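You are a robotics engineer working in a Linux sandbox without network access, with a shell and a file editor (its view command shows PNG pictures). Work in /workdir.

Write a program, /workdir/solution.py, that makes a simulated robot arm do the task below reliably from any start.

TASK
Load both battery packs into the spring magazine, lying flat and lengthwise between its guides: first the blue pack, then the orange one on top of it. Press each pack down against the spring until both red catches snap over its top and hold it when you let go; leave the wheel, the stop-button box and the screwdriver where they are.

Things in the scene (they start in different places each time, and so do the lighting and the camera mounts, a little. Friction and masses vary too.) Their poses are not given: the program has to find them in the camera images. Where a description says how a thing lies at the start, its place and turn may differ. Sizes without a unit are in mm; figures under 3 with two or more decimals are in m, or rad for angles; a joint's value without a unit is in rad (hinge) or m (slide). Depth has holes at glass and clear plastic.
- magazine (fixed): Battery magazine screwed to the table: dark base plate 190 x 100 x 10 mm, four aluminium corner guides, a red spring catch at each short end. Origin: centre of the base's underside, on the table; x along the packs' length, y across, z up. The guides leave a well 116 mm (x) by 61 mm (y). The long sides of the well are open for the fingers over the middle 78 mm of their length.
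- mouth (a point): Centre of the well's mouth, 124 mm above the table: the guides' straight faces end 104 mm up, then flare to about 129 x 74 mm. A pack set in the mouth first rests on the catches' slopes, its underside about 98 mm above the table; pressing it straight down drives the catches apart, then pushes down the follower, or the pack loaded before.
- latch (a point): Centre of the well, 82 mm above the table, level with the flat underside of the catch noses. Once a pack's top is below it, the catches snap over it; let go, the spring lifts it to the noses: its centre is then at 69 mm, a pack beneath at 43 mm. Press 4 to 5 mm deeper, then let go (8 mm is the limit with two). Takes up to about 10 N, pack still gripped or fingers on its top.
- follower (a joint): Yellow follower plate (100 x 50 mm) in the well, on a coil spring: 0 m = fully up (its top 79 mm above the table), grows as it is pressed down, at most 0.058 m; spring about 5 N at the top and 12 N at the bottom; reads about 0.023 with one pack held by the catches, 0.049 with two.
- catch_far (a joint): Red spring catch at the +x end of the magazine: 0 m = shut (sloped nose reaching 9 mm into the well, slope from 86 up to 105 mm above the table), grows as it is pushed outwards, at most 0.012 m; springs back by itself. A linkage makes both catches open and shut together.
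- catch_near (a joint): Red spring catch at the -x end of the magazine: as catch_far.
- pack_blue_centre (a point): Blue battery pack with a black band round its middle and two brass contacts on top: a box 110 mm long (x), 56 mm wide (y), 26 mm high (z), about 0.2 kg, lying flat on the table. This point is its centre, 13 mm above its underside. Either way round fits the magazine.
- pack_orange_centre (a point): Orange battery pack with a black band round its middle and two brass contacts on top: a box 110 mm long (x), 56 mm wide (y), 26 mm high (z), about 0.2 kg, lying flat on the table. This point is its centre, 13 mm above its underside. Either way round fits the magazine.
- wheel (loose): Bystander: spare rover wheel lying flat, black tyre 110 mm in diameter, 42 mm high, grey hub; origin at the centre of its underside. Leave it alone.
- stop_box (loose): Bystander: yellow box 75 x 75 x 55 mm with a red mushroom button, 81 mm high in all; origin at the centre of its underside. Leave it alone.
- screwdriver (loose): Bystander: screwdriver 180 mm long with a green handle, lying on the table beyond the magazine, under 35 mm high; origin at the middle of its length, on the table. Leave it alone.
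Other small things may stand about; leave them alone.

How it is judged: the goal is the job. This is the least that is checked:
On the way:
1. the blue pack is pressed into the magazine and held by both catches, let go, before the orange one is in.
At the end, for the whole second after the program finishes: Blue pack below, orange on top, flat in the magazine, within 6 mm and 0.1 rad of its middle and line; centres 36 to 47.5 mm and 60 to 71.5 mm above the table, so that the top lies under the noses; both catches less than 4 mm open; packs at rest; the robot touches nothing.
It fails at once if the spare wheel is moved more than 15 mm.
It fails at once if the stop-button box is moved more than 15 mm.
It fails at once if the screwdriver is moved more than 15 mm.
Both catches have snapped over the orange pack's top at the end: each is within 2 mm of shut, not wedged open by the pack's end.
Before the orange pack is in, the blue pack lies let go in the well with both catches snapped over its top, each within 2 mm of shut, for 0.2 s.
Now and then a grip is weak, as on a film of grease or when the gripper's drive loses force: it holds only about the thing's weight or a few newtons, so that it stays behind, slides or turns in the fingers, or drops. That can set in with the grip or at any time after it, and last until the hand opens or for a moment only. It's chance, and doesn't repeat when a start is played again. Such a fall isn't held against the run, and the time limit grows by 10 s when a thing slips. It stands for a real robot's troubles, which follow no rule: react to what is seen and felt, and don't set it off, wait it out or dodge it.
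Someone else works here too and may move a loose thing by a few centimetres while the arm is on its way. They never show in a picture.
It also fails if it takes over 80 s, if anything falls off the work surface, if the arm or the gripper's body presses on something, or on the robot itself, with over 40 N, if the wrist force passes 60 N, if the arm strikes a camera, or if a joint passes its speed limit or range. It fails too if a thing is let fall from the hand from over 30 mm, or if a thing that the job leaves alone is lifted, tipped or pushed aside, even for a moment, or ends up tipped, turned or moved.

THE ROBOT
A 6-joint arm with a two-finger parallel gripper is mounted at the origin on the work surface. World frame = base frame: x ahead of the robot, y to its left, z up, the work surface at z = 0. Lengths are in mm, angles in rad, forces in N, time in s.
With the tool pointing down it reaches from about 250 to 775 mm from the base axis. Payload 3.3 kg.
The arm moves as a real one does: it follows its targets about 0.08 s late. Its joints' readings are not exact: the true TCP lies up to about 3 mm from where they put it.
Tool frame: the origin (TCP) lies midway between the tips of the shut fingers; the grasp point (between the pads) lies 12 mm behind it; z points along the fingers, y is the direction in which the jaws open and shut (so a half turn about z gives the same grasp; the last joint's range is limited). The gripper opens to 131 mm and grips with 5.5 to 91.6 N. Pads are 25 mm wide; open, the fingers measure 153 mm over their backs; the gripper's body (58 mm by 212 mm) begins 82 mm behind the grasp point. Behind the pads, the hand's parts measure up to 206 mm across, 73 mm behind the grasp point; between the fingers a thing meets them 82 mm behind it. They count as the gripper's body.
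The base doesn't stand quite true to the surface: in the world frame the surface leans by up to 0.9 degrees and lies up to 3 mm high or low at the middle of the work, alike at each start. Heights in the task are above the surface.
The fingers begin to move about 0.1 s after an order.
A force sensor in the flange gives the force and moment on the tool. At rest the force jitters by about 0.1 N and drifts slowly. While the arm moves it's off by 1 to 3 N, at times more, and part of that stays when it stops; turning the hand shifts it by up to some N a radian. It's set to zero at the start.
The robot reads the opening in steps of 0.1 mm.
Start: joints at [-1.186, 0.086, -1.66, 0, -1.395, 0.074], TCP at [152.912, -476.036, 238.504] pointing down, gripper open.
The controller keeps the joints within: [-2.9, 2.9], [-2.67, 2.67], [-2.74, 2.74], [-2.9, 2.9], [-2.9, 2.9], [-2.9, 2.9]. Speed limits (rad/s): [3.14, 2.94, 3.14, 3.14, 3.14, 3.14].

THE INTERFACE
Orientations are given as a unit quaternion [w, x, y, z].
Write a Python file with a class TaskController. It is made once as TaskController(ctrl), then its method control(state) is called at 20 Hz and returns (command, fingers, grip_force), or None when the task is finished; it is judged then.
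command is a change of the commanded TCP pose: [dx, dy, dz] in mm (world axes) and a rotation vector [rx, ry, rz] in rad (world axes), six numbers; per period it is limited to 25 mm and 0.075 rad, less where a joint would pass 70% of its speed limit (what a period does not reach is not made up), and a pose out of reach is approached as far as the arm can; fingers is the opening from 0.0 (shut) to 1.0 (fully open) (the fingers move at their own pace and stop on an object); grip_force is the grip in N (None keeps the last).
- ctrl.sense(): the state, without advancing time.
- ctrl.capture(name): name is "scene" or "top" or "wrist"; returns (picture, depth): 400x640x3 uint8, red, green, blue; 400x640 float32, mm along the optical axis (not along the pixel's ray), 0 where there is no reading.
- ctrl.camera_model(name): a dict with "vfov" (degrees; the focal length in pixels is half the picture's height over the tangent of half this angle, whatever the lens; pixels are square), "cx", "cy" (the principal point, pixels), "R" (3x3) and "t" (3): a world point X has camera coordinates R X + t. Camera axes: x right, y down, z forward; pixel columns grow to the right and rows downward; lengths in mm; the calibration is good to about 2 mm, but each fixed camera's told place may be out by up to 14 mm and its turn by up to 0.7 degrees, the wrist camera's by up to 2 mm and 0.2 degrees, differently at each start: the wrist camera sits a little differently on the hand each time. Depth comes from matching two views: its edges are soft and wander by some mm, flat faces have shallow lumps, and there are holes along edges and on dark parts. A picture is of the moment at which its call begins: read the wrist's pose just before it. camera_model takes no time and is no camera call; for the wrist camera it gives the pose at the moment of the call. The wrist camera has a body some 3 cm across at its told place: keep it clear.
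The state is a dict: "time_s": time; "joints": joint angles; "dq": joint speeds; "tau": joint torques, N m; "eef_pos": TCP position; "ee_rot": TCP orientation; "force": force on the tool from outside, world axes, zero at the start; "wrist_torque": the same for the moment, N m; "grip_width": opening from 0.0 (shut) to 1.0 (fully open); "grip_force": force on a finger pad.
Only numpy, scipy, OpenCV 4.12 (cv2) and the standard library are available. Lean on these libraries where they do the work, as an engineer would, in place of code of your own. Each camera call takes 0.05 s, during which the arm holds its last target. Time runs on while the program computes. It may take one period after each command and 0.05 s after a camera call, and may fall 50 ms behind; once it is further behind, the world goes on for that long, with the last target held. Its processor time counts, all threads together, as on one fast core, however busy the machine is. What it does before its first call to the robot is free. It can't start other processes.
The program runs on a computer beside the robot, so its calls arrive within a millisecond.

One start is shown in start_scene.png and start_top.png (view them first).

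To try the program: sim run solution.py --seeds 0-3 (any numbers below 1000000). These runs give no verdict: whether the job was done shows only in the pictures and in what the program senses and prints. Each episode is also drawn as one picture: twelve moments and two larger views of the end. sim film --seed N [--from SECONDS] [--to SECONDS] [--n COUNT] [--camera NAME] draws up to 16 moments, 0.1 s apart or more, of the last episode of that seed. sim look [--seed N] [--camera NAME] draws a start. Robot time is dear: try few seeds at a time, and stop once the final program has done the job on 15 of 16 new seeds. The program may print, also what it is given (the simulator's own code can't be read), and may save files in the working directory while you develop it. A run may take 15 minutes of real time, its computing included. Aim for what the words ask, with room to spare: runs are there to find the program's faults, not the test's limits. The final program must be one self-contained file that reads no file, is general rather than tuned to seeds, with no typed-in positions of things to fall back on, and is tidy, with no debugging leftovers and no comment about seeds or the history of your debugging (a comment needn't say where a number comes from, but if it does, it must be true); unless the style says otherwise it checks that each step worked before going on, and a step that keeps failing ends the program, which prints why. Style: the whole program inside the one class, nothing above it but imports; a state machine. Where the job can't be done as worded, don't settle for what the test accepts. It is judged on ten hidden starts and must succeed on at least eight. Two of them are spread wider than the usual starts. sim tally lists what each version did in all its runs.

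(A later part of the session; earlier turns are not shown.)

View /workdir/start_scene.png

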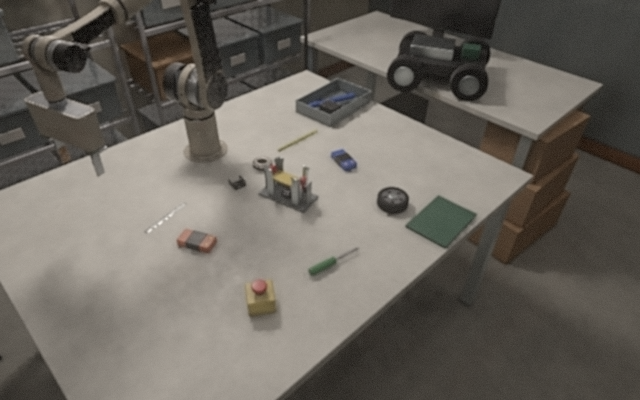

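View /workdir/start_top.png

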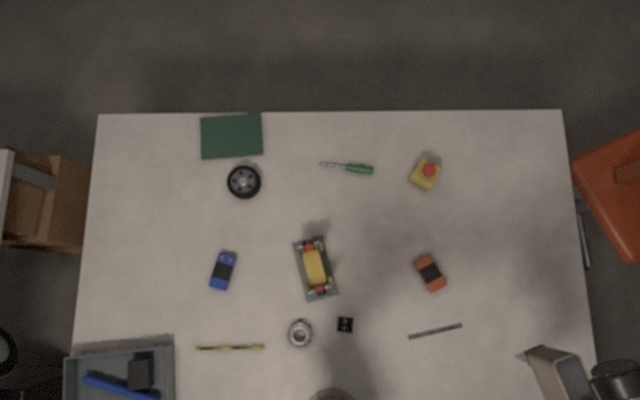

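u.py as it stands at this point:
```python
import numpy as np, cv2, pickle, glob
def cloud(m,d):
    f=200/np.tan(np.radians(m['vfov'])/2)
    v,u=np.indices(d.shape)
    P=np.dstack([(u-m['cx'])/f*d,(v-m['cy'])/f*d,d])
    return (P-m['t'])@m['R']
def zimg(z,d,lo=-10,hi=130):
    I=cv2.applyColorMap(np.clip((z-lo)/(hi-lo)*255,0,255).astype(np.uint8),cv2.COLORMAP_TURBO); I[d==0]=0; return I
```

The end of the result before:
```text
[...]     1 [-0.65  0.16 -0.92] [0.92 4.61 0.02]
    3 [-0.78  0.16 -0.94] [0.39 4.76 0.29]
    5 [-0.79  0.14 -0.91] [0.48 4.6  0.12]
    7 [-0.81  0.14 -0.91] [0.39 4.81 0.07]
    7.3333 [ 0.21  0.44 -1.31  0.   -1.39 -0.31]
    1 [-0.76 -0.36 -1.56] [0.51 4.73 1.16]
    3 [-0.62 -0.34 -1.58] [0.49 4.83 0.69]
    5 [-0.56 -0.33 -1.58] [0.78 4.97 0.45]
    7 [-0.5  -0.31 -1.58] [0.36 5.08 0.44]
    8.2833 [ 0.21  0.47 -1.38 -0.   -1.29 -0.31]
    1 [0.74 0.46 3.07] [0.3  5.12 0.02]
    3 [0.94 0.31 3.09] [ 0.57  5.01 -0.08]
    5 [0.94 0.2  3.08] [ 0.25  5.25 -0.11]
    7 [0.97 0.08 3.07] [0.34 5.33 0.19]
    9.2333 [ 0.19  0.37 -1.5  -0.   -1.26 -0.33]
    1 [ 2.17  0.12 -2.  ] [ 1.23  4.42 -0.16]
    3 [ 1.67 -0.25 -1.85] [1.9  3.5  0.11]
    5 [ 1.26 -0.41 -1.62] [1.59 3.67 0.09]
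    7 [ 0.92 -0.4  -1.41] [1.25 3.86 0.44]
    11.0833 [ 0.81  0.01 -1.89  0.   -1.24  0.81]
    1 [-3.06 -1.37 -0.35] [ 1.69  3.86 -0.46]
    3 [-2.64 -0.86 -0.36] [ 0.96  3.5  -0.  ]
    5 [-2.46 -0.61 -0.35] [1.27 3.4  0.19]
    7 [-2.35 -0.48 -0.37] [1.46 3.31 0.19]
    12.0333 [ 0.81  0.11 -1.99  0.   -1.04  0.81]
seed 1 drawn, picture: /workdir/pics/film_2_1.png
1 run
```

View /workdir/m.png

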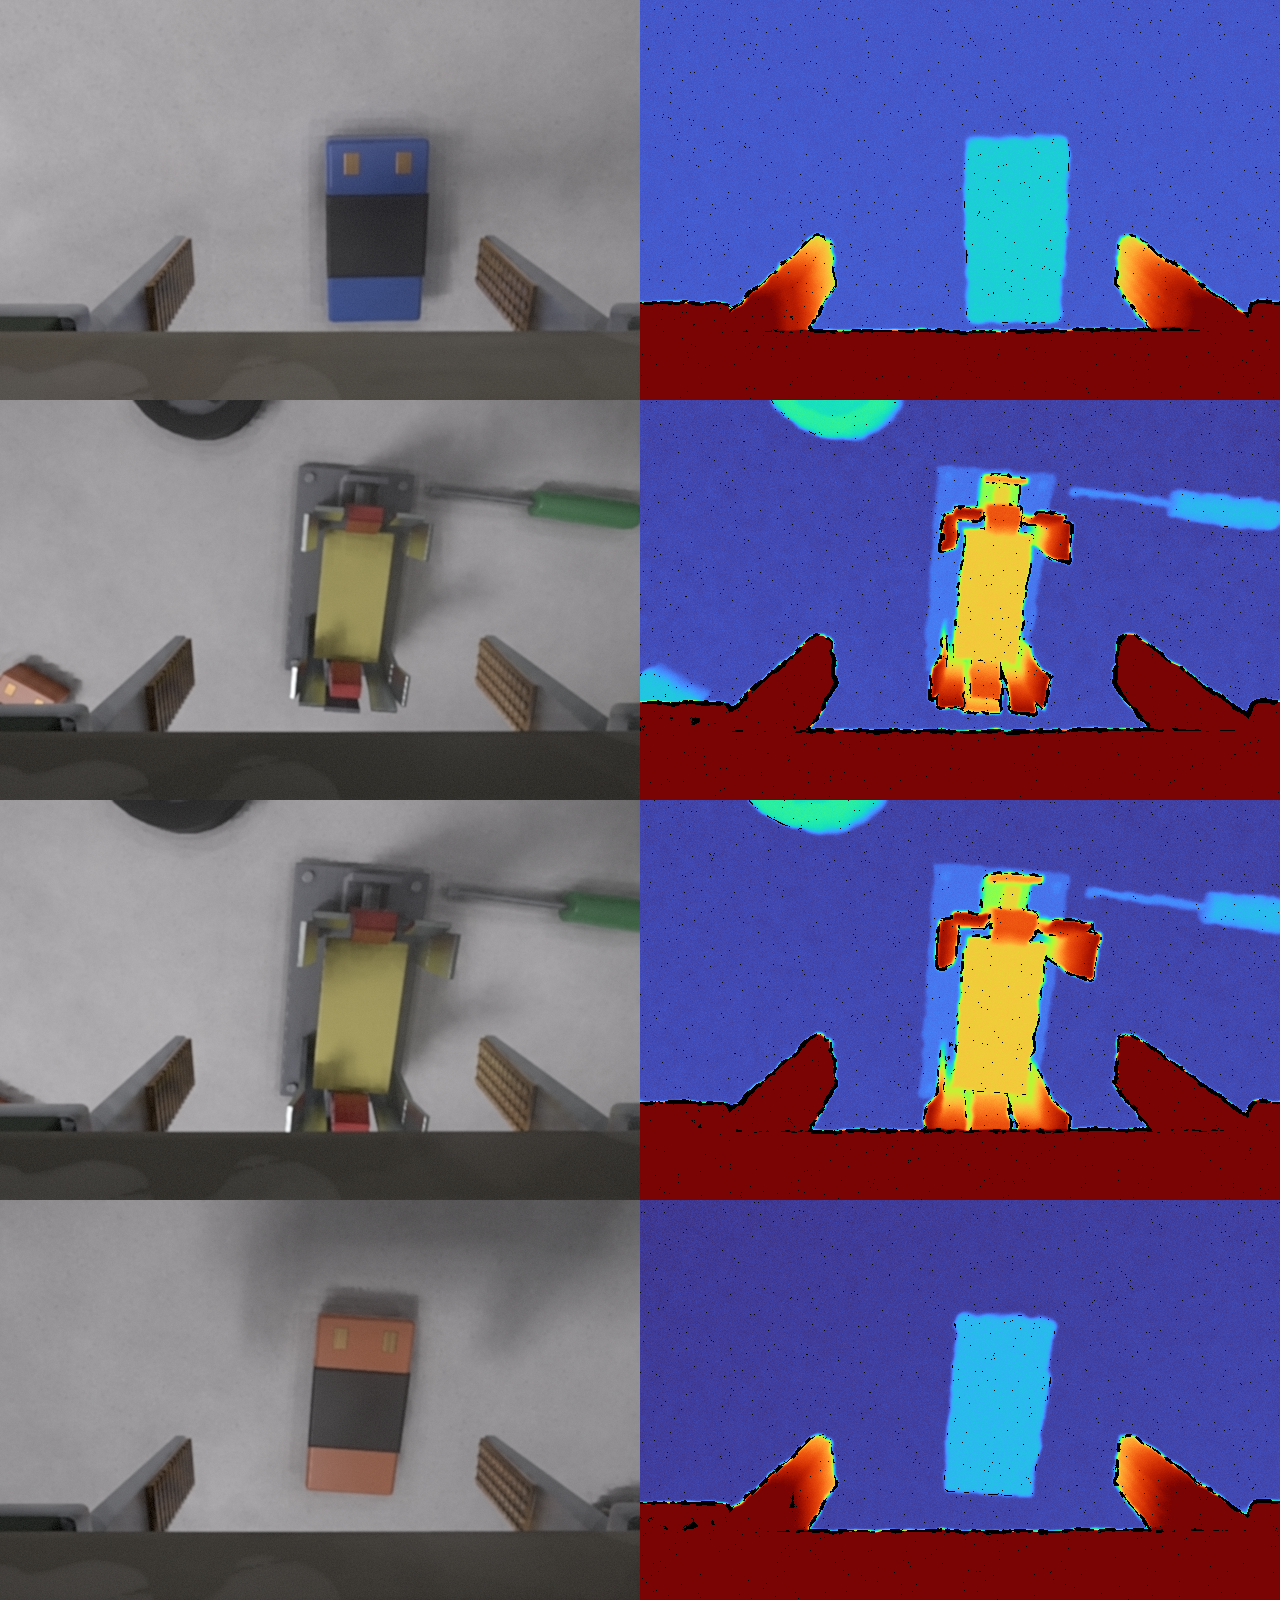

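```bash
cd /workdir; cat > a1.py <<'E'
from u import *
np.set_printoptions(precision=3,suppress=True)
def plane(Q):
    k=np.abs(Q[:,2]-np.median(Q[:,2]))<6
    for t in (3,1.5,1):
        A=np.c_[Q[:,:2],np.ones(len(Q))];c=np.linalg.lstsq(A[k],Q[k,2],rcond=None)[0];r=Q[:,2]-A@c;k=abs(r)<t
    return c,r[k].std()
for n in ['b1','b2','b3','m1','m2','m3','o1','o2']:
    m,i,d,s=pickle.load(open(f'd/a_{n}.pkl','rb'));P=cloud(m,d)
    c,sd=plane(P[(d>0)&(abs(P[...,2])<15)])
    h=P[...,2]-P[...,:2]@c[:2]-c[2]
    H=79 if n[0]=='m' else 26
    hsv=cv2.cvtColor(i,cv2.COLOR_RGB2HSV)
    k=(abs(h-H)<4)&(d>0)
    if H==79:k&=(hsv[...,0]>18)&(hsv[...,0]<36)&(hsv[...,1]>70)
    N,L,S,_=cv2.connectedComponentsWithStats(k.astype(np.uint8));k=L==1+S[1:,4].argmax()
    print(n,c*[1000,1000,1],round(sd,2),np.median(h[k]),h[k].std(),P[k].mean(0),np.hstack(cv2.minAreaRect(P[k][:,:2].astype(np.float32))),np.median(hsv[k&(hsv[...,1]>60)],0))
I=[cv2.resize(pickle.load(open(f'd/a_{n}.pkl','rb'))[1][50:340,260:480,::-1],None,fx=3,fy=3,interpolation=cv2.INTER_CUBIC) for n in ('m1','m3')]
cv2.imwrite('m.png',np.hstack(I))
E
python3 a1.py; for s in $(seq 10 25); do sim look --seed $s --camera top >/dev/null; done; python3 -c "
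import cv2,numpy as np
I=[cv2.imread(f'pics/look_{i}.png')[100:370,140:520] for i in range(8,24)]
cv2.imwrite('m2.png',np.vstack([np.hstack(I[i:i+4]) for i in (0,4,8,12)]))"
```

View /workdir/m.png

View /workdir/m2.png

```text
b1 [-3.571 -1.762  5.46 ] 0.52 25.828619675568056 0.9268380908196692 [ 482.973 -405.855   30.219] [ 480.804 -407.401  109.062   55.916   30.013] [114. 118. 114.]
b2 [-3.899 -2.105  5.212] 0.5 25.873263980522353 0.8023427814175232 [ 483.812 -405.993   29.99 ] [ 480.117 -408.468  110.213   56.496   29.591] [113. 128. 122.]
b3 [-3.532 -1.7    5.563] 0.52 25.81309032000398 0.9427052500470274 [ 482.961 -405.88    30.299] [ 480.927 -407.724  109.083   55.518   30.364] [114. 115. 112.]
m1 [-7.378 -2.614  5.585] 0.52 78.45558585353321 0.8652375694746813 [630.272  82.534  79.143] [628.523  81.353 100.374  48.8    24.922] [ 26. 106. 152.]
m2 [-7.167 -2.583  5.265] 0.51 78.47169110563222 0.7862032855587443 [630.909  82.538  78.969] [628.453  80.898 100.431  48.755  25.471] [ 26. 107. 155.]
m3 [-7.264 -2.595  5.183] 0.51 78.40835874338349 0.7750572010419864 [631.319  82.415  78.771] [628.987  80.616  99.496  49.537  25.032] [ 26. 109. 125.]
o1 [-8.461 -4.195  3.64 ] 0.52 25.763000564541098 0.9136314533412956 [344.58  286.49   25.224] [341.47  286.289  55.743 109.745  85.33 ] [  8. 112. 132.]
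o2 [-8.313 -4.51   3.475] 0.5 25.787787115324136 0.8246794705375672 [345.742 286.248  25.038] [341.952 285.705  56.894 110.045  85.685] [  8. 117. 140.]
```

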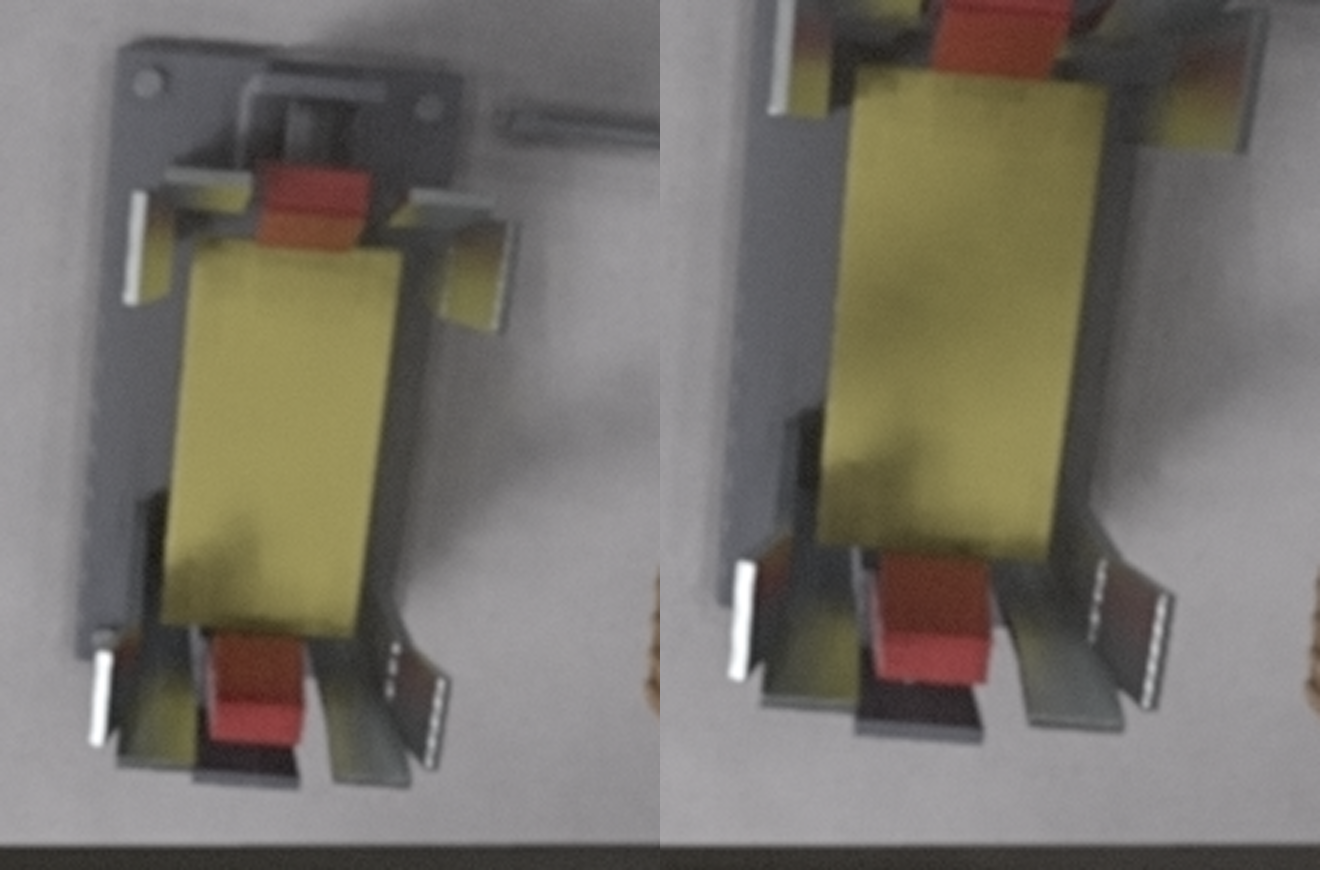

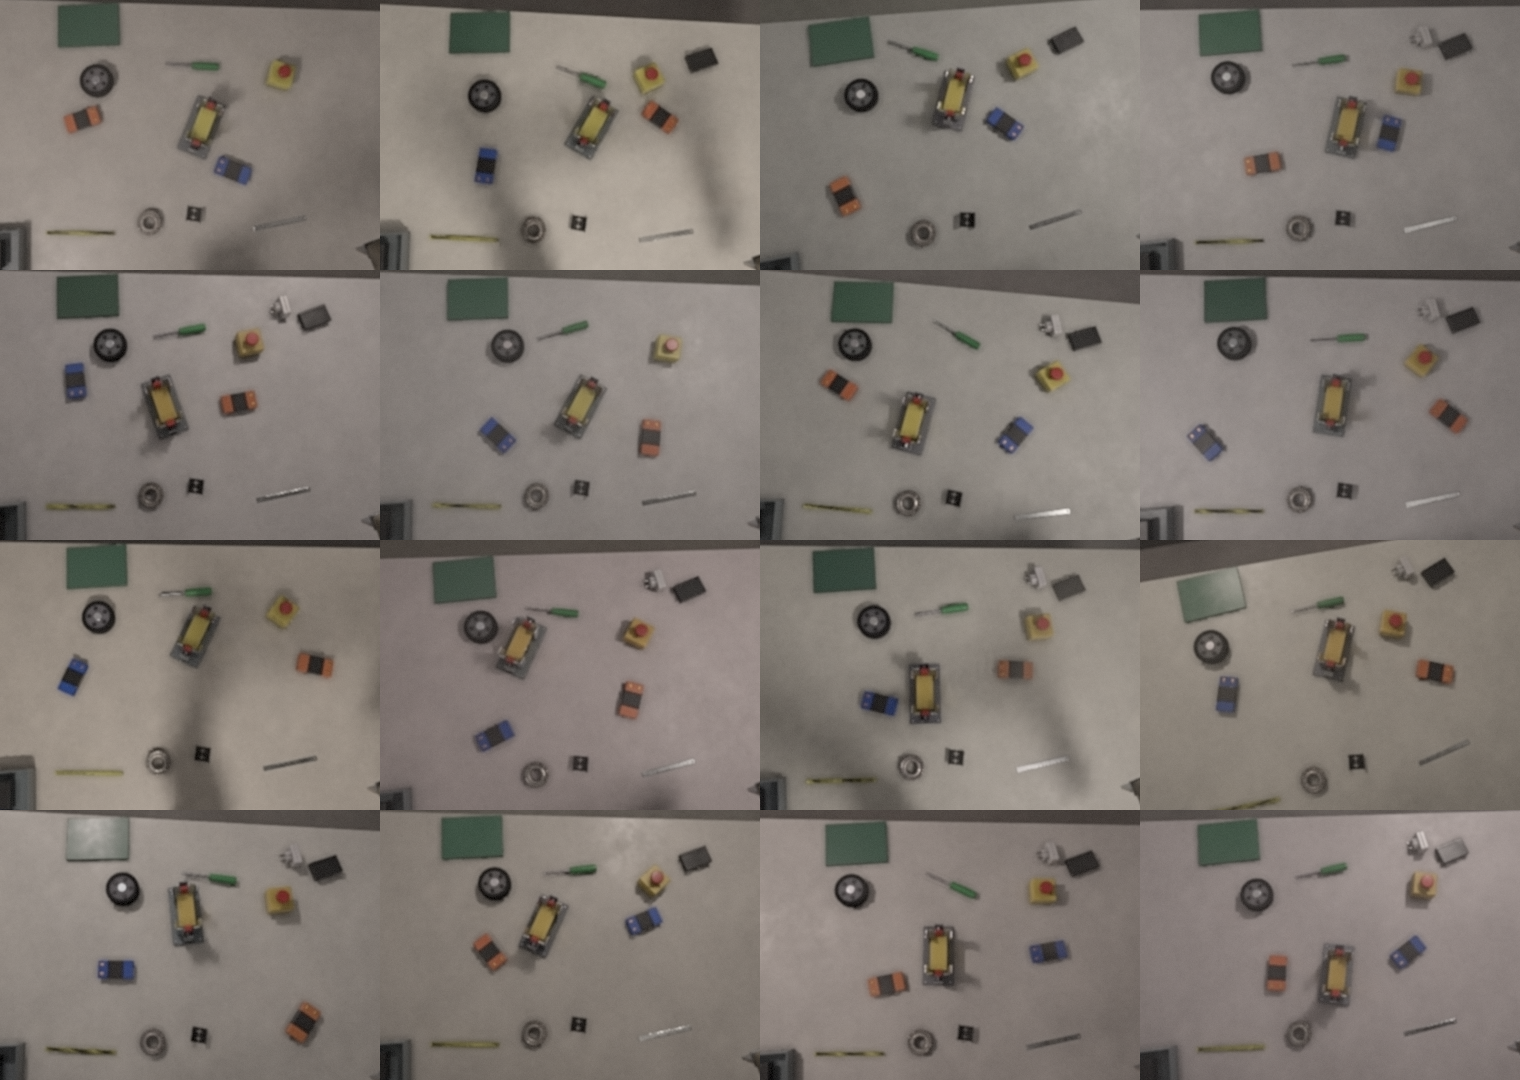

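```bash
cd /workdir; cat > solution.py <<'E'
from collections import Counter
from itertools import product
from types import SimpleNamespace

import cv2
import numpy as np
from scipy.optimize import linear_sum_assignment
from scipy.spatial import cKDTree
from scipy.spatial.transform import Rotation


class TaskController:
    """Loads the blue and then the orange pack into the spring magazine.

    A state machine: each state is a generator that yields one arm command per
    period and returns the next state.

        survey -> measure_magazine -> search -> plan -> approach -> grip -> lift
               -> carry -> press -> release -> inspect -> search (next pack) or done

    A pack that is held in a way that cannot be loaded goes through set_down and
    is gripped anew; one that leaves the fingers goes through lost; one that lies
    unlatched in the well is gripped where it is and pressed again.

    Poses are 4x4 matrices; units are mm, rad, N and s. A pack's frame is at its
    centre, with x along its length and z out of a broad face.
    """

    PERIOD = 0.05
    MAX_TRIES = 4

    PACK = np.array([110.0, 56.0, 26.0])
    FOLLOWER = np.array([100.0, 50.0])
    FOLLOWER_TOP = 79.0
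    LATCH = 82.0
    SLOPES = 98.0
    MOUTH = 124.0
    OVERTRAVEL = 4.5
    # OpenCV hue, its tolerance and the least saturation, with the table balanced to grey.
    COLOURS = {"blue": (113, 13, 60), "orange": (10, 7, 55),
               "yellow": (27, 8, 55), "red": (0, 9, 80)}

    FULL_OPENING = 131.0
    WELL_OPENING = 76.0
    GRIP_FORCE = 50.0
    TIP_DEPTH = 7.0          # how far the fingertips reach past the pack's centre
    CLEARANCE = 8.0          # wanted between the hand and other things
    LEAST_CLEARANCE = 3.0
    TRAVEL_HEIGHT = 175.0
    TOUCH_FORCE = 9.0
    JAM_FORCE = 32.0
    DOWN = np.diag([1.0, -1.0, -1.0, 1.0])

    def __init__(self, ctrl):
        self.ctrl = ctrl
        self.rng = np.random.default_rng(0)
        self.todo = ["blue", "orange"]
        self.failures = Counter()
        self.sensed = ctrl.sense()
        self.home = self._tool()
        self.target = self._tool()
        self.opening = self.FULL_OPENING
        self.magazine = None         # its pose
        self.magazine_points = None  # its solid parts
        self.catch_span = None       # distance between the shut catches
        self.overview = None         # the top camera's view with the arm out of the way
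        self.spot = None             # where to look for the pack
        self.empty_spots = []        # where it was looked for in vain
        self.pack = None             # its pose before it is gripped
        self.obstacles = None        # points on the things around it
        self.grasp = None            # the planned grasp
        self.held = None             # its pose in the tool frame while it is gripped
        self.state = self._survey()

    def control(self, state):
        self.sensed = state
        if self.held is not None and self._width() < self.grasp.width - 8:
            self.state = self._lost()
        while self.state is not None:
            try:
                return next(self.state), self.opening / self.FULL_OPENING, self.GRIP_FORCE
            except StopIteration as end:
                self.state = end.value() if end.value else None
        return None

    def _retry(self, reason, state):
        """The state that recovers from a failure, or None if that failure keeps coming."""
        self.failures[reason] += 1
        if self.failures[reason] >= self.MAX_TRIES:
            self._say(f"giving up, {self.MAX_TRIES} times: {reason}")
            return None
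        self._say(f"{reason}; trying again")
        return state

    def _say(self, text):
        print(f"{self.sensed['time_s']:5.1f} s, {self.todo[0]} pack: {text}")

    # ---------------------------------------------------------------- states

    def _survey(self):
        """Find the magazine roughly, by its follower, in the top camera."""
        yield from self._wait(0.05)
        view = self.overview = self._view("top")
        mask = self._colour(view, "yellow") & (abs(view.height - self.FOLLOWER_TOP) < 15)
        blobs = self._blobs(view, mask, self.FOLLOWER, self.FOLLOWER_TOP, bridge=3)
        if not blobs:
            return self._retry("the magazine is not in sight", self._survey)
        self.magazine = self._outward(blobs[0]) @ self._shift(z=-self.FOLLOWER_TOP)
        return self._measure_magazine

    def _measure_magazine(self):
        """Refine the magazine's pose with the wrist camera until two looks agree."""
        for _ in range(3):
            yield from self._travel(self._inspection_pose())
            view = self._view("wrist")
            pose = self._fit_magazine(view)
            if pose is None:
                break
            distance, angle = self._difference(pose, self.magazine)
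            self.magazine = pose
            self.catch_span = self._catch_span(view)
            if distance < 3 and angle < 0.03 and self.catch_span is not None:
                self.magazine_points = self._apply(pose, self._magazine_model())
                return self._search
        yield from self._travel(self.home)
        return self._retry("the magazine could not be measured", self._survey)

    def _search(self):
        """Find the pack roughly in a fixed camera."""
        for camera in ("top", "scene"):
            view = self._view(camera)
            local = self._apply(np.linalg.inv(self.magazine), view.points)
            catches = (abs(local[..., 0]) < 95) & (abs(local[..., 1]) < 40)
            mask = self._colour(view, self.todo[0]) & (view.height > 10) & ~catches
            for blob in self._blobs(view, mask, self.PACK[:2], self.PACK[2], bridge=23):
                if all(np.linalg.norm(blob[:3, 3] - spot) > 50 for spot in self.empty_spots):
                    self.spot = blob[:3, 3]
                    return self._plan
        self.empty_spots = []
        yield from self._travel(self.home)
        return self._retry("not in sight", self._search)

    def _plan(self):
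        """Measure the pack and its surroundings from above and choose a grasp."""
        self.opening = self.FULL_OPENING
        above = self._turn("z", np.arctan2(self.spot[1], self.spot[0])) @ self.DOWN
        above[:3, 3] = *self.spot[:2], max(self.TRAVEL_HEIGHT, self.spot[2] + 100)
        yield from self._travel(above)
        view = self._view("wrist")
        self.pack = self._fit_pack(view, self.spot, radius=130)
        if self.pack is None:
            self.empty_spots.append(self.spot)
            yield from self._travel(self.home)
            return self._retry("not where it was expected", self._search)
        self.empty_spots = []
        self.spot = self.pack[:3, 3]
        self.obstacles = self._obstacles(view)
        self.grasp = self._choose_grasp()
        if self.grasp is None:
            return self._retry("no room for the hand around it", self._plan)
        return self._approach

    def _approach(self):
        """Look again from close by, as things may have been moved, then reach down."""
        self.opening = self.grasp.opening
        close_by = self.pack @ self.grasp.pose @ self._shift(z=-65)
        yield from self._move(self._raised(close_by))
        arrived = yield from self._move(close_by, speed=200, limit=2 * self.TOUCH_FORCE)
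        if arrived:
            yield from self._settle(2.0)
            view = self._view("wrist")
            pack = self._fit_pack(view, self.spot, radius=110, expected=self.pack)
            if pack is None or self._differs(pack, self.pack, 8, 0.1):
                return self._retry("it has been moved", self._plan)
            self.pack = pack
            goal = pack @ self.grasp.pose
            if self._clearance(goal, self.opening, self._obstacles(view)) < self.grasp.room / 2:
                return self._retry("something is in the hand's way", self._plan)
            yield from self._move(goal @ self._shift(z=-28), speed=120)
            arrived = yield from self._move(goal, speed=35, limit=self.TOUCH_FORCE)
        if not arrived:
            yield from self._back_off()
            return self._retry("the hand met something on the way down", self._plan)
        yield from self._settle(0.8)
        return self._grip

    def _grip(self):
        """Shut the fingers and check by width, force and sight that they hold the pack."""
        yield from self._fingers(0.0)
        held = None
        if (abs(self._width() - self.grasp.width) < 4
                and self.sensed["grip_force"] > self.GRIP_FORCE / 2):
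            held = self._fit_held(np.linalg.inv(self.grasp.pose))
        if held is None:
            yield from self._let_go(self.grasp.opening)
            return self._retry("the grip did not take", self._plan)
        self.held = held
        return self._press if self._in_well(self.pack) and self._loadable(held) else self._lift

    def _lift(self):
        """Raise the pack a little and check that it has come along."""
        start = self.target
        yield from self._move(self._shift(z=18) @ start, speed=60)
        yield from self._wait(0.1)
        held = self._fit_held(self.held)
        if held is None or self._differs(held, self.held, 3, 0.08):
            yield from self._move(start, speed=35, limit=self.TOUCH_FORCE)
            yield from self._let_go(self.grasp.opening)
            return self._retry("it slipped as it was lifted", self._plan)
        return self._carry if self._loadable(held) else self._set_down

    def _carry(self):
        """Bring the pack over the mouth and line it up as it now lies in the hand."""
        top = self.MOUTH + self.PACK[2] + 12
        yield from self._travel(self._loading_pose(self.held, top), speed=250)
        held = self._fit_held(self.held)
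        if held is not None:
            self.held = held
        if held is None or not self._loadable(held):
            return self._retry("it has shifted in the fingers", self._set_down)
        yield from self._move(self._loading_pose(held, top - 8), speed=40)
        yield from self._settle(0.8)
        return self._press

    def _press(self):
        """Press the pack below the latch, giving way sideways to the guides."""
        goal = self._loading_pose(self.held, self.LATCH - self.OVERTRAVEL)
        axes = self.magazine[:3, :3]
        unloaded = self.sensed["force"]
        give = np.zeros(2)
        periods_down = 0
        for period in range(round(7 / self.PERIOD)):
            error = self._twist(self._tool(), goal)
            offset = error[:3] @ axes
            force = (self.sensed["force"] - unloaded) @ axes
            underside = self.LATCH - self.OVERTRAVEL - offset[2] - self.PACK[2]
            if np.linalg.norm(force) > self.JAM_FORCE:
                self._say("it jams")
                break
            if underside < self.SLOPES and period % 6 == 0 and self._slipping():
                self._say("it slips in the fingers")
                break
            periods_down += abs(offset[2]) < 0.5
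            if periods_down > 6:
                break
            give = np.clip(give + 0.04 * (force[:2] - np.clip(force[:2], -4, 4)), -4, 4)
            sideways = np.clip(0.2 * (offset[:2] + give), -0.6, 0.6)
            pace = 1.4 if force[2] < self.JAM_FORCE / 2 else 0.5
            step = axes @ np.r_[sideways, np.clip(0.18 * offset[2], -pace, pace)]
            yield np.r_[step, np.clip(0.15 * error[3:], -0.015, 0.015)]
        self.target = self._tool()
        return self._release

    def _release(self):
        """Let go of the pack in the well and draw the fingers out."""
        yield from self._let_go(self.WELL_OPENING)
        return self._inspect

    def _inspect(self):
        """Check that the pack lies flat under the noses and that the catches are shut."""
        yield from self._travel(self._inspection_pose())
        yield from self._fingers(self.FULL_OPENING)
        view = self._view("wrist")
        seated = self.magazine @ self._shift(z=self.LATCH - self.PACK[2] / 2)
        self.spot = seated[:3, 3]
        pack = self._fit_pack(view, self.spot, radius=110)
        span = self._catch_span(view)
        if pack is None or span is None:
            return self._retry("the pack and both catches are not in sight", self._plan)
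        height = (np.linalg.inv(seated) @ pack)[2, 3]
        catch_opening = (span - self.catch_span) / 2
        if abs(height) > 2.5 or catch_opening > 2 or self._differs(pack, seated, 6, 0.07):
            return self._retry("the catches have not snapped over it", self._plan)
        self._say(f"latched, top at {self.LATCH + height:.1f} mm, "
                  f"catches {catch_opening:.1f} mm open")
        self.todo.pop(0)
        self.failures.clear()
        return self._search if self.todo else None

    def _set_down(self):
        """Lay the pack flat on a free part of the table, to grip it anew."""
        place = self._free_place()
        if place is None:
            self._say("giving up: no free place to set it down")
            return None
        goal = place @ np.linalg.inv(self.held)
        yield from self._travel(self._shift(z=55) @ goal, speed=250)
        touched = not (yield from self._move(self._shift(z=8) @ goal, 50, self.TOUCH_FORCE))
        if not touched:
            yield from self._move(self._shift(z=-4) @ goal, 12, self.TOUCH_FORCE / 2)
        yield from self._let_go(self.FULL_OPENING)
        self.spot = place[:3, 3]
        return self._retry("set down for a better grip", self._plan)

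    def _lost(self):
        """The pack has left the fingers: look for it below the hand."""
        self.spot = self._tool()[:3, 3]
        self.spot[2] = min(self.spot[2], self.LATCH)
        self.held = None
        self.opening = self._width()
        yield from self._wait(0.2)
        yield from self._move(self._raised(self.target), speed=150)
        return self._retry("it slipped out of the fingers", self._plan)

    # ---------------------------------------------------------------- motion

    def _tool(self):
        rotation = Rotation.from_quat(self.sensed["ee_rot"], scalar_first=True)
        return self._pose(rotation.as_matrix(), self.sensed["eef_pos"])

    def _width(self):
        return self.sensed["grip_width"] * self.FULL_OPENING

    def _wait(self, seconds):
        for _ in range(round(seconds / self.PERIOD)):
            yield np.zeros(6)

    def _move(self, goal, speed=350, limit=np.inf):
        """Move smoothly, on an arc round the base; False if a force over limit stops it."""
        start, end = self._to_polar(self.target), self._to_polar(goal)
        change = end - start
        length = np.linalg.norm(change[:3] * [max(start[1], end[1]), 1, 1])
        angle = max(np.linalg.norm(change[3:]), abs(change[0] + change[5]))
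        if length < 0.1 and angle < 0.001:
            return True
        seconds = max(length / speed, angle / 0.85, np.sqrt(length / 500), 0.2)
        unloaded = self.sensed["force"]
        for phase in np.linspace(0, np.pi, int(seconds / self.PERIOD) + 2)[1:]:
            pose = self._from_polar(start + change * (1 - np.cos(phase)) / 2)
            blocked = np.linalg.norm(self.sensed["force"] - unloaded) > limit
            if blocked:
                pose = self._tool()
            command, self.target = self._twist(self.target, pose), pose
            yield command
            if blocked:
                return False
        return True

    def _settle(self, tolerance):
        """Trim the command until the arm stands at its target."""
        yield from self._wait(0.15)
        for _ in range(25):
            if not self._differs(self._tool(), self.target, tolerance, 0.006):
                yield from self._wait(0.05)
                return
            yield 0.25 * self._twist(self._tool(), self.target)
        self.target = self._tool()

    def _raised(self, pose):
        return self._shift(z=max(0.0, self.TRAVEL_HEIGHT - pose[2, 3])) @ pose

    def _travel(self, goal, speed=350):
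        """Go up, across above everything on the table, and down to the goal."""
        for pose in (self._raised(self.target), self._raised(goal), goal):
            yield from self._move(pose, speed)
        yield from self._settle(2.5)

    def _back_off(self):
        yield from self._move(self.target @ self._shift(z=-80), speed=150)

    def _fingers(self, opening):
        """Order an opening and wait until the fingers have stopped."""
        self.opening = opening
        yield from self._wait(0.2)
        for _ in range(25):
            before = self._width()
            yield from self._wait(0.1)
            if abs(self._width() - before) < 0.15:
                return

    def _let_go(self, opening):
        self.held = None
        yield from self._fingers(opening)
        yield from self._back_off()

    # -------------------------------------------------------------- planning

    def _inspection_pose(self):
        """The tool pose from which the wrist camera sees the well and both catches."""
        return self.magazine @ self._shift(-25, -10, self.TRAVEL_HEIGHT + 5) @ self.DOWN

    def _loading_pose(self, held, top):
        """The tool pose that centres the held pack in the well, its top at this height."""
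        centre = self.magazine @ self._shift(z=top - self.PACK[2] / 2)
        return centre @ self._turn("z", 0 if held[0, 0] > 0 else np.pi) @ np.linalg.inv(held)

    def _loadable(self, held):
        """Whether a pack held like this can be pressed all the way in."""
        if abs(held[0, 0]) < np.cos(0.3) or held[2, 2] > 0 or not -12 < held[2, 3] < 4:
            return False
        pose = self._loading_pose(held, self.LATCH - self.OVERTRAVEL)
        return self._clearance(pose, self.WELL_OPENING, self.magazine_points) > self.LEAST_CLEARANCE

    def _in_well(self, pack):
        local = np.linalg.inv(self.magazine) @ pack
        return np.hypot(*local[:2, 3]) < 12 and abs(local[1, 0]) < 0.2 and local[2, 3] < self.MOUTH

    def _choose_grasp(self):
        """The most convenient grasp that leaves room, or else the one that leaves most."""
        options = []
        across = [(1, offset) for offset in (0, -8, 8, -15, 15, -30, 30)]
        lengthwise = [(0, offset) for offset in (0, -12, 12)]
        for (axis, offset), lean, spin, flip in product(
                across + lengthwise, np.radians(np.arange(-45, 46, 15)), (0, np.pi), (0, np.pi)):
            pose = (self._turn("x", flip) @ self._turn("z", spin + (1 - axis) * np.pi / 2)
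                    @ self._shift(x=offset) @ self._turn("y", lean)
                    @ self.DOWN @ self._shift(z=self.TIP_DEPTH - 6 * abs(lean)))
            tool = self.pack @ pose
            if self._reachable(tool):
                tilt = np.arccos(min(1.0, -tool[2, 2]))
                direct = self._loadable(np.linalg.inv(pose))
                cost = (abs(offset) + 40 * (abs(lean) + tilt) + abs(self._to_polar(tool)[5])
                        + (0 if direct else 100))
                options.append((cost, axis, pose))
        best = None
        for _, axis, pose in sorted(options, key=lambda option: option[0]):
            for opening in (90.0, 70.0) if axis else (self.FULL_OPENING, 122.0):
                room = min(self._clearance(self.pack @ pose, opening, self.obstacles), self.CLEARANCE)
                if room > (best.room if best else self.LEAST_CLEARANCE):
                    best = SimpleNamespace(pose=pose, opening=opening, room=room,
                                           width=self.PACK[axis])
                if room == self.CLEARANCE:
                    return best
        return best

    def _reachable(self, tool):
        wrist = self._apply(tool, np.array([0.0, 0.0, -280.0]))
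        return (tool[2, 2] < -0.62 and 240 < np.hypot(*wrist[:2]) < 775
                and abs(self._to_polar(tool)[5]) < 2.2)

    def _free_place(self):
        """The nearest pose on the bare table with room for the held pack and the hand."""
        view = self.overview
        outlines = cv2.Canny(np.ascontiguousarray(view.hsv[..., 2]), 50, 110) > 0
        things = view.points[view.valid & (outlines | (abs(view.height) > 10))]
        things = things[np.linalg.norm(things[:, :2] - self.pack[:2, 3], axis=1) > 85]
        things = np.vstack([things, self.obstacles])
        things = things[np.linalg.norm(things, axis=1) < 1000]
        spots = view.points[::5, ::5][(view.valid & (abs(view.height) < 5))[::5, ::5]]
        spots = spots[(abs(np.hypot(spots[:, 0], spots[:, 1]) - 520) < 150)
                      & (np.linalg.norm(spots - self.magazine[:3, 3], axis=1) > 210)]
        room = cKDTree(things[:, :2]).query(spots[:, :2])[0]
        cost = np.linalg.norm(spots - self.target[:3, 3], axis=1) + 8 * np.maximum(0, 125 - room)
        pack = self.target @ self.held
        level = self._pose(Rotation.align_vectors(self.magazine[:3, 2], pack[:3, 2])[0].as_matrix())
        for index in sorted(np.flatnonzero(room > 90), key=cost.__getitem__):
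            x, y, _ = self._apply(np.linalg.inv(self.magazine), spots[index])
            for yaw in (0, -0.8, 0.8):
                place = self._turn("z", yaw) @ level @ pack
                place[:3, 3] = self._apply(self.magazine, np.array([x, y, self.PACK[2] / 2]))
                tool = place @ np.linalg.inv(self.held)
                if (self._reachable(tool)
                        and self._clearance(tool, self.FULL_OPENING, things) > 3 * self.CLEARANCE):
                    return place
        return None

    def _clearance(self, tool, opening, points):
        return self._hand_distance(self._apply(np.linalg.inv(tool), points), opening).min()

    @staticmethod
    def _hand_distance(points, opening):
        """Distance of points in the tool frame from the hand, as boxes mirrored in y."""
        jaw = opening / 2
        boxes = [((-13, jaw, -85), (13, jaw + 12, 0)),      # finger
                 ((-20, 0, -94), (20, jaw + 38, -85)),      # finger carriage
                 ((-29, 0, -185), (29, 106, -94)),          # body
                 ((0, 0, -215), (100, 30, -165)),           # camera
                 ((-50, 0, -330), (50, 60, -185))]          # wrist
        mirrored = np.c_[points[:, 0], abs(points[:, 1]), points[:, 2]]
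        return np.min([np.linalg.norm(mirrored - np.clip(mirrored, low, high), axis=1)
                       for low, high in boxes], axis=0)

    def _magazine_model(self):
        """Points on the magazine's fixed parts, in its own frame."""
        boxes = [((0, 0, 10), (95, 50, 10)),                # base plate
                 ((39, 33, 10), (58, 33, 104)),             # side guide
                 ((39, 39, 114), (60, 39, self.MOUTH)),     # its flare
                 ((66, 14, 10), (66, 33, self.MOUTH)),      # end guide
                 ((60, 0, 105), (90, 15, 105))]             # catch and its holder
        quarter = np.vstack([
            list(product(*(np.linspace(a, b, int(np.ceil((b - a) / 5)) + 1) for a, b in zip(*box))))
            for box in boxes])
        return np.vstack([quarter * (x, y, 1) for x, y in product((-1, 1), repeat=2)])

    # ------------------------------------------------------------ perception

    def _view(self, camera):
        """A picture as world points, heights above the table and balanced colours."""
        self.sensed = self.ctrl.sense()
        tool, model = self._tool(), self.ctrl.camera_model(camera)
        picture, depth = self.ctrl.capture(camera)
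        depth = cv2.medianBlur(depth, 3)
        rotation = np.asarray(model["R"], np.float32)
        eye = -np.asarray(model["t"], np.float32) @ rotation
        focal = depth.shape[0] / 2 / np.tan(np.radians(model["vfov"]) / 2)
        lens = np.array([[focal, 0, model["cx"]], [0, focal, model["cy"]], [0, 0, 1]])
        rows, columns = np.indices(depth.shape, np.float32)
        rays = cv2.transform(cv2.merge([columns, rows]), rotation.T @ np.linalg.inv(lens))
        points = eye + rays * depth[..., None]
        valid = depth > 0
        if camera == "wrist":
            local = self._apply(np.linalg.inv(tool), points)
            beside_jaws = abs(local[..., 1]) > self._width() / 2 - 4
            fingers = beside_jaws & (abs(local[..., 0]) < 19) & (local[..., 2] < 6)
            valid &= ~fingers & (local[..., 2] > -75)
        sample = np.s_[::6, ::6]
        low = (valid[sample] & (abs(points[sample][..., 2]) < 30)
               & (np.linalg.norm(points[sample], axis=2) < 950))
        table, on_table = self._plane(points[sample][low], 2 if camera == "wrist" else 5)
        if table is None:
            table = np.eye(4)
        else:
            grey = np.maximum(np.median(picture[sample][low][on_table], axis=0), 1)
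            picture = cv2.transform(picture, np.diag(grey.mean() / grey))
        return SimpleNamespace(
            tool=tool, eye=eye, rays=rays, points=points, valid=valid, table=table,
            height=self._above(table, points),
            hsv=cv2.cvtColor(cv2.blur(picture, (3, 3)), cv2.COLOR_RGB2HSV))

    def _colour(self, view, name):
        hue, tolerance, saturation = self.COLOURS[name]
        off = abs(view.hsv[..., 0].astype(np.int16) - hue)
        return ((np.minimum(off, 180 - off) <= tolerance)
                & (view.hsv[..., 1] >= saturation) & (view.hsv[..., 2] > 35))

    def _blobs(self, view, mask, size, height, bridge):
        """Poses of the patches within reach of about this size and height, best match first."""
        mask = (mask & view.valid & (view.height < 160)
                & (np.hypot(view.points[..., 0], view.points[..., 1]) < 850))
        count, labels = cv2.connectedComponents(
            self._morph(mask, cv2.MORPH_DILATE, bridge).astype(np.uint8))
        all_points, heights, labels = view.points[mask], view.height[mask], labels[mask]
        found = []
        for label in range(1, count):
            points = all_points[labels == label]
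            if len(points) >= 40:
                pose, extent = self._rectangle(points)
                pose[2, 3] = np.median(heights[labels == label])
                misfit = abs(extent - size).sum()
                if misfit < 55:
                    found.append((misfit + abs(pose[2, 3] - height), pose))
        return [pose for _, pose in sorted(found, key=lambda blob: blob[0])]

    def _fit_magazine(self, view):
        """The magazine's pose from the follower's outline, or None."""
        yellow = self._colour(view, "yellow")
        near = np.linalg.norm(view.points[..., :2] - self.magazine[:2, 3], axis=2) < 95
        core = self._main_parts(yellow & near & view.valid
                                & (abs(view.height - self.FOLLOWER_TOP) < 5))
        if core.sum() < 1000:
            return None
        plane = view.table @ self._shift(z=np.median(view.height[core]))
        outline = self._main_parts(yellow & self._morph(core, cv2.MORPH_DILATE, 7))
        pose, extent = self._rectangle(self._project(view, outline, plane))
        if abs(extent - self.FOLLOWER).max() > 6:
            return None
        return self._outward(plane @ pose) @ self._shift(z=-self.FOLLOWER_TOP)

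    def _catch_span(self, view):
        """The distance between the two catches' slopes at half their height, or None."""
        points = self._apply(np.linalg.inv(self.magazine),
                             view.points[self._colour(view, "red") & view.valid])
        x = points[(abs(points[:, 1]) < 8) & (abs(points[:, 2] - 95) < 4), 0]
        far, near = x[abs(x - 57) < 14], x[abs(x + 57) < 14]
        return np.median(far) - np.median(near) if min(len(far), len(near)) > 10 else None

    def _face(self, view, centre, radius):
        """The plane of the pack's best seen face and that face's coloured pixels."""
        near = view.valid & (np.linalg.norm(view.points - centre.astype(np.float32), axis=2) < radius)
        coloured = near & self._colour(view, self.todo[0]) & (view.height > 8)
        plane, _ = self._plane(view.points[coloured], 1.2)
        if plane is None:
            return None, None
        flat = self._morph(near & (abs(self._above(plane, view.points)) < 2.5), cv2.MORPH_OPEN, 5)
        ends = self._main_parts(coloured & flat)
        if ends.sum() < 500:
            return None, None
        labels = cv2.connectedComponents(flat.astype(np.uint8))[1]
        plane, _ = self._plane(view.points[np.isin(labels, np.unique(labels[ends]))], 1.5)
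        return plane if self._above(plane, view.eye) > 0 else plane @ self.DOWN, ends

    def _fit_pack(self, view, centre, radius, expected=None):
        """The pack's pose, or None. Given an expected pose, the hand may hide part of it."""
        plane, ends = self._face(view, centre, radius)
        if plane is None:
            return None
        face, extent = self._rectangle(self._project(view, ends, plane))
        face = plane @ face
        if expected is None:
            order = min(([0, 1, 2], [0, 2, 1], [1, 2, 0]),
                        key=lambda axes: abs(self.PACK[axes[:2]] - extent).sum())
        else:
            order = linear_sum_assignment(-abs(face[:3, :3].T @ expected[:3, :3]))[1]
        size = self.PACK[order]
        offset = np.array([0.0, 0.0, -size[2] / 2])
        for axis, missing in enumerate(size[:2] - extent):
            towards_camera = face[:3, axis] @ view.tool[:3, 0]
            if expected is not None and missing > 3 and abs(towards_camera) > 0.5:
                offset[axis] = -np.sign(towards_camera) * missing / 2
            elif abs(missing) > 12:
                return None
        axes = face[:3, np.argsort(order)]
        reference = (self.magazine if expected is None else expected)[:3, :3]
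        x, _, z = (axes * np.where((axes * reference).sum(axis=0) < 0, -1, 1)).T
        return self._pose(np.c_[x, np.cross(z, x), z], self._apply(face, offset))

    def _fit_held(self, expected):
        """The gripped pack's pose in the tool frame, squared up to the pads, or None."""
        view = self._view("wrist")
        expected = view.tool @ expected
        pack = self._fit_pack(view, expected[:3, 3], radius=85, expected=expected)
        if pack is None:
            return None
        held = np.linalg.inv(view.tool) @ pack
        pinched = held[:3, np.argmax(abs(held[1, :3]))]
        square = Rotation.align_vectors([0, np.sign(pinched[1]), 0], pinched)[0]
        return self._pose(square.as_matrix() @ held[:3, :3], held[:3, 3])

    def _slipping(self):
        """Whether the gripped pack's top is seen to have left its place in the hand."""
        view = self._view("wrist")
        top = view.tool @ self.held @ self._shift(z=self.PACK[2] / 2)
        plane, _ = self._face(view, top[:3, 3], radius=65)
        return plane is not None and (abs(self._above(plane, top[:3, 3])) > 3
                                      or plane[:3, 2] @ top[:3, 2] < np.cos(0.1))

    def _obstacles(self, view):
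        """Points on everything that stands on the table, except the pack."""
        local = self._apply(np.linalg.inv(self.pack), view.points)
        on_pack = (abs(local) < self.PACK / 2 + 7).all(axis=2)
        beyond_tips = self._above(view.tool, view.points) > 12
        mask = self._morph(view.valid & (view.height > 4) & beyond_tips & ~on_pack,
                           cv2.MORPH_OPEN, 5)
        points = view.points[::3, ::3][mask[::3, ::3]]
        on_magazine = (abs(self._apply(np.linalg.inv(self.magazine), points)[:, :2]) < (95, 50))
        return np.vstack([points[~on_magazine.all(axis=1)], self.magazine_points])

    def _plane(self, points, tolerance):
        """The dominant plane (RANSAC) as a pose with z upward, and which points lie on it."""
        if len(points) < 100:
            return None, None
        sample = points[self.rng.integers(len(points), size=600)].astype(float)
        a, b, c = sample[:240].reshape(3, -1, 3)
        normals = np.cross(b - a, c - a)
        off = abs(sample @ normals.T - (a * normals).sum(axis=1))
        close = off < tolerance * np.linalg.norm(normals, axis=1)
        chosen = sample[close[:, close.sum(axis=0).argmax()]]
        for _ in range(3):
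            centre, normal = chosen.mean(axis=0), np.linalg.eigh(np.cov(chosen.T))[1][:, 0]
            inliers = abs((points - centre) @ normal) < tolerance
            chosen = points[inliers].astype(float)
        tilt = Rotation.align_vectors(normal if normal[2] > 0 else -normal, [0, 0, 1])[0]
        return self._pose(tilt.as_matrix(), centre), inliers

    def _project(self, view, mask, plane):
        """Where the masked pixels' rays meet a plane, in that plane's frame."""
        eye, rays = self._apply(np.linalg.inv(plane), view.eye), view.rays[mask] @ plane[:3, :3]
        return eye - rays * eye[2] / rays[:, 2:]

    def _rectangle(self, points):
        """Pose (x along the long side) and size of the least rectangle round points' x, y."""
        centre, size, degrees = cv2.minAreaRect(points[:, :2].astype(np.float32))
        angle = np.radians(degrees + (90 if size[0] < size[1] else 0))
        return self._shift(*centre) @ self._turn("z", angle), np.sort(size)[::-1]

    def _main_parts(self, mask):
        """A mask without its slivers and specks."""
        _, labels, stats, _ = cv2.connectedComponentsWithStats(
            self._morph(mask, cv2.MORPH_OPEN, 5).astype(np.uint8))
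        areas = np.r_[0, stats[1:, cv2.CC_STAT_AREA]]
        return (areas > 0.2 * areas.max())[labels]

    @staticmethod
    def _morph(mask, operation, size):
        kernel = cv2.getStructuringElement(cv2.MORPH_ELLIPSE, (size, size))
        return cv2.morphologyEx(mask.astype(np.uint8), operation, kernel) > 0

    # -------------------------------------------------------------- geometry

    @staticmethod
    def _pose(rotation, position=(0, 0, 0)):
        pose = np.eye(4)
        pose[:3, :3], pose[:3, 3] = rotation, position
        return pose

    def _shift(self, x=0.0, y=0.0, z=0.0):
        return self._pose(np.eye(3), (x, y, z))

    def _turn(self, axis, angle):
        return self._pose(Rotation.from_euler(axis, angle).as_matrix())

    @staticmethod
    def _apply(pose, points):
        return (points.reshape(-1, 3) @ pose[:3, :3].T + pose[:3, 3]).reshape(points.shape)

    @staticmethod
    def _above(plane, points):
        return points @ plane[:3, 2] - plane[:3, 3] @ plane[:3, 2]

    @staticmethod
    def _twist(start, end):
        """The command that leads from one pose to another."""
        turn = Rotation.from_matrix(end[:3, :3] @ start[:3, :3].T)
        return np.r_[end[:3, 3] - start[:3, 3], turn.as_rotvec()]

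    def _difference(self, a, b):
        return np.linalg.norm(self._twist(a, b).reshape(2, 3), axis=1)

    def _differs(self, a, b, distance, angle):
        return (self._difference(a, b) > (distance, angle)).any()

    def _outward(self, pose):
        """The pose or its half turn about z, whichever has x pointing away from the base."""
        return pose if pose[:2, 0] @ pose[:2, 3] > 0 else pose @ self._turn("z", np.pi)

    def _to_polar(self, tool):
        """Bearing, radius, height, and the tool's turn from pointing down with x outward."""
        x, y, z = tool[:3, 3]
        bearing = np.arctan2(y, x)
        turn = Rotation.from_matrix((self._turn("z", -bearing) @ tool @ self.DOWN)[:3, :3])
        return np.r_[bearing, np.hypot(x, y), z, turn.as_rotvec()]

    def _from_polar(self, polar):
        turn = Rotation.from_rotvec(polar[3:]).as_matrix()
        return self._turn("z", polar[0]) @ self._pose(turn, (polar[1], 0, polar[2])) @ self.DOWN
E
cat > dbg_tail.py <<'E'

import pickle, time, os
np.set_printoptions(precision=2,suppress=True,linewidth=170)
Base=TaskController
class Rec:
    def __init__(s,c): s.c=c; s.n=0; s.dir=f'd/r{time.time_ns()%10**11}'; os.makedirs(s.dir); print(s.dir)
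    def sense(s): return s.c.sense()
    def camera_model(s,n): return s.c.camera_model(n)
    def capture(s,n):
        st=s.c.sense();m=s.c.camera_model(n);i,d=s.c.capture(n)
        pickle.dump((m,i,d,st),open(f"{s.dir}/{st['time_s']:05.2f}_{n}.pkl",'wb')); return i,d
class TaskController(Base):
    def __init__(s,c):
        super().__init__(Rec(c)); s.last=None; s.seq=[]; s.log=[]
    def control(s,st):
        r=super().control(st); n=s.state.__name__ if s.state else None
        s.log.append((n,st))
        if n!=s.last:
            s.seq.append(f"{n}@{st['time_s']:.1f}")
            if s.last=='_press':
                F=np.array([(x['force']-s.log[s.k][1]['force'])@s.magazine[:3,:3] for _,x in s.log[s.k:]])
                print(' press |F|max',abs(F).max(0),'end',F[-1])
            s.k=len(s.log)-1; s.last=n
        if r is None:
            print(' '.join(s.seq)); pickle.dump((s.log,s.magazine),open(s.ctrl.dir+'/log','wb'))
        return r
    def _fit_magazine(s,v):
        p=super()._fit_magazine(v); print(' mag',None if p is None else (p[:3,3],np.degrees(Rotation.from_matrix(p[:3,:3]).as_rotvec()))); return p
    def _fit_held(s,e):
        p=super()._fit_held(e); print(f" held {s.sensed['time_s']:.1f}",None if p is None else (p[:3,3],round(float(p[0,2]),3)),f"w {s._width():.1f} f {s.sensed['grip_force']:.1f}"); return p
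    def _choose_grasp(s):
        g=super()._choose_grasp(); print(' pack',s.pack[:3,3],s.pack[:3,2],'grasp',g and (g.pose[:3,3],g.pose[:3,2],g.opening,float(g.room))); return g
E
cat > go.sh <<'E'
cat solution.py dbg_tail.py $2 > dbg.py; sim run dbg.py --seeds $1
E
sh go.sh 1
```

```text
seed 1: ran (41.68 s, 0.57 s of it while the program computed)
  peaks (forces smoothed over 0.04 s; joint_speed as a share of its limit): {'wrist_N': 10.0, 'joint_speed': 0.42}
  printed:
    d/r72522317159
     mag (array([628.85,  81.3 ,  -0.02]), array([-0.05,  0.44, 25.26]))
     mag (array([629.53,  81.42,   0.14]), array([-0.04,  0.43, 24.98]))
     pack [ 483.84 -407.61   17.38] [ 0. -0.  1.] grasp (array([ 0.,  0., -7.]), array([ 0.,  0., -1.]), 90.0, 8.0)
     held 10.9 (array([-0.44, -1.52, -7.86]), 0.006) w 55.7 f 50.0
     held 11.4 (array([-0.36, -2.33, -7.86]), 0.006) w 55.7 f 50.0
     held 14.9 (array([-0.28, -1.75, -7.85]), 0.006) w 55.7 f 50.0
     press |F|max [ 5.98  1.77 10.51] end [ 2.71 -0.65  8.92]
     22.3 s, blue pack: latched, top at 82.2 mm, catches -0.1 mm open
     pack [339.96 286.5   12.37] [0.01 0.01 1.  ] grasp (array([ 0.,  0., -7.]), array([ 0.,  0., -1.]), 90.0, 8.0)
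     held 28.3 (array([-0.66, -1.86, -7.75]), 0.005) w 55.7 f 50.0
     held 28.7 (array([-0.66, -1.7 , -7.74]), 0.005) w 55.7 f 50.0
     held 31.8 (array([-0.85, -1.95, -7.71]), 0.005) w 55.7 f 50.0
     press |F|max [ 7.42  1.52 10.51] end [2.72 1.14 8.71]
     40.3 s, orange pack: latched, top at 82.2 mm, catches 0.3 mm open
    _survey@0.0 _measure_magazine@0.1 _plan@3.5 _approach@5.5 _grip@10.5 _lift@10.9 _carry@11.4 _press@15.6 _release@19.5 _inspect@20.5 _plan@22.3 _approach@24.1 _grip@27.9 _lift@28.3 _carry@28.7 _press@33.6 _release@37.5 _inspect@38.6 None@40.3
seed 1 drawn, picture: /workdir/pics/film_3_1.png
1 run
```

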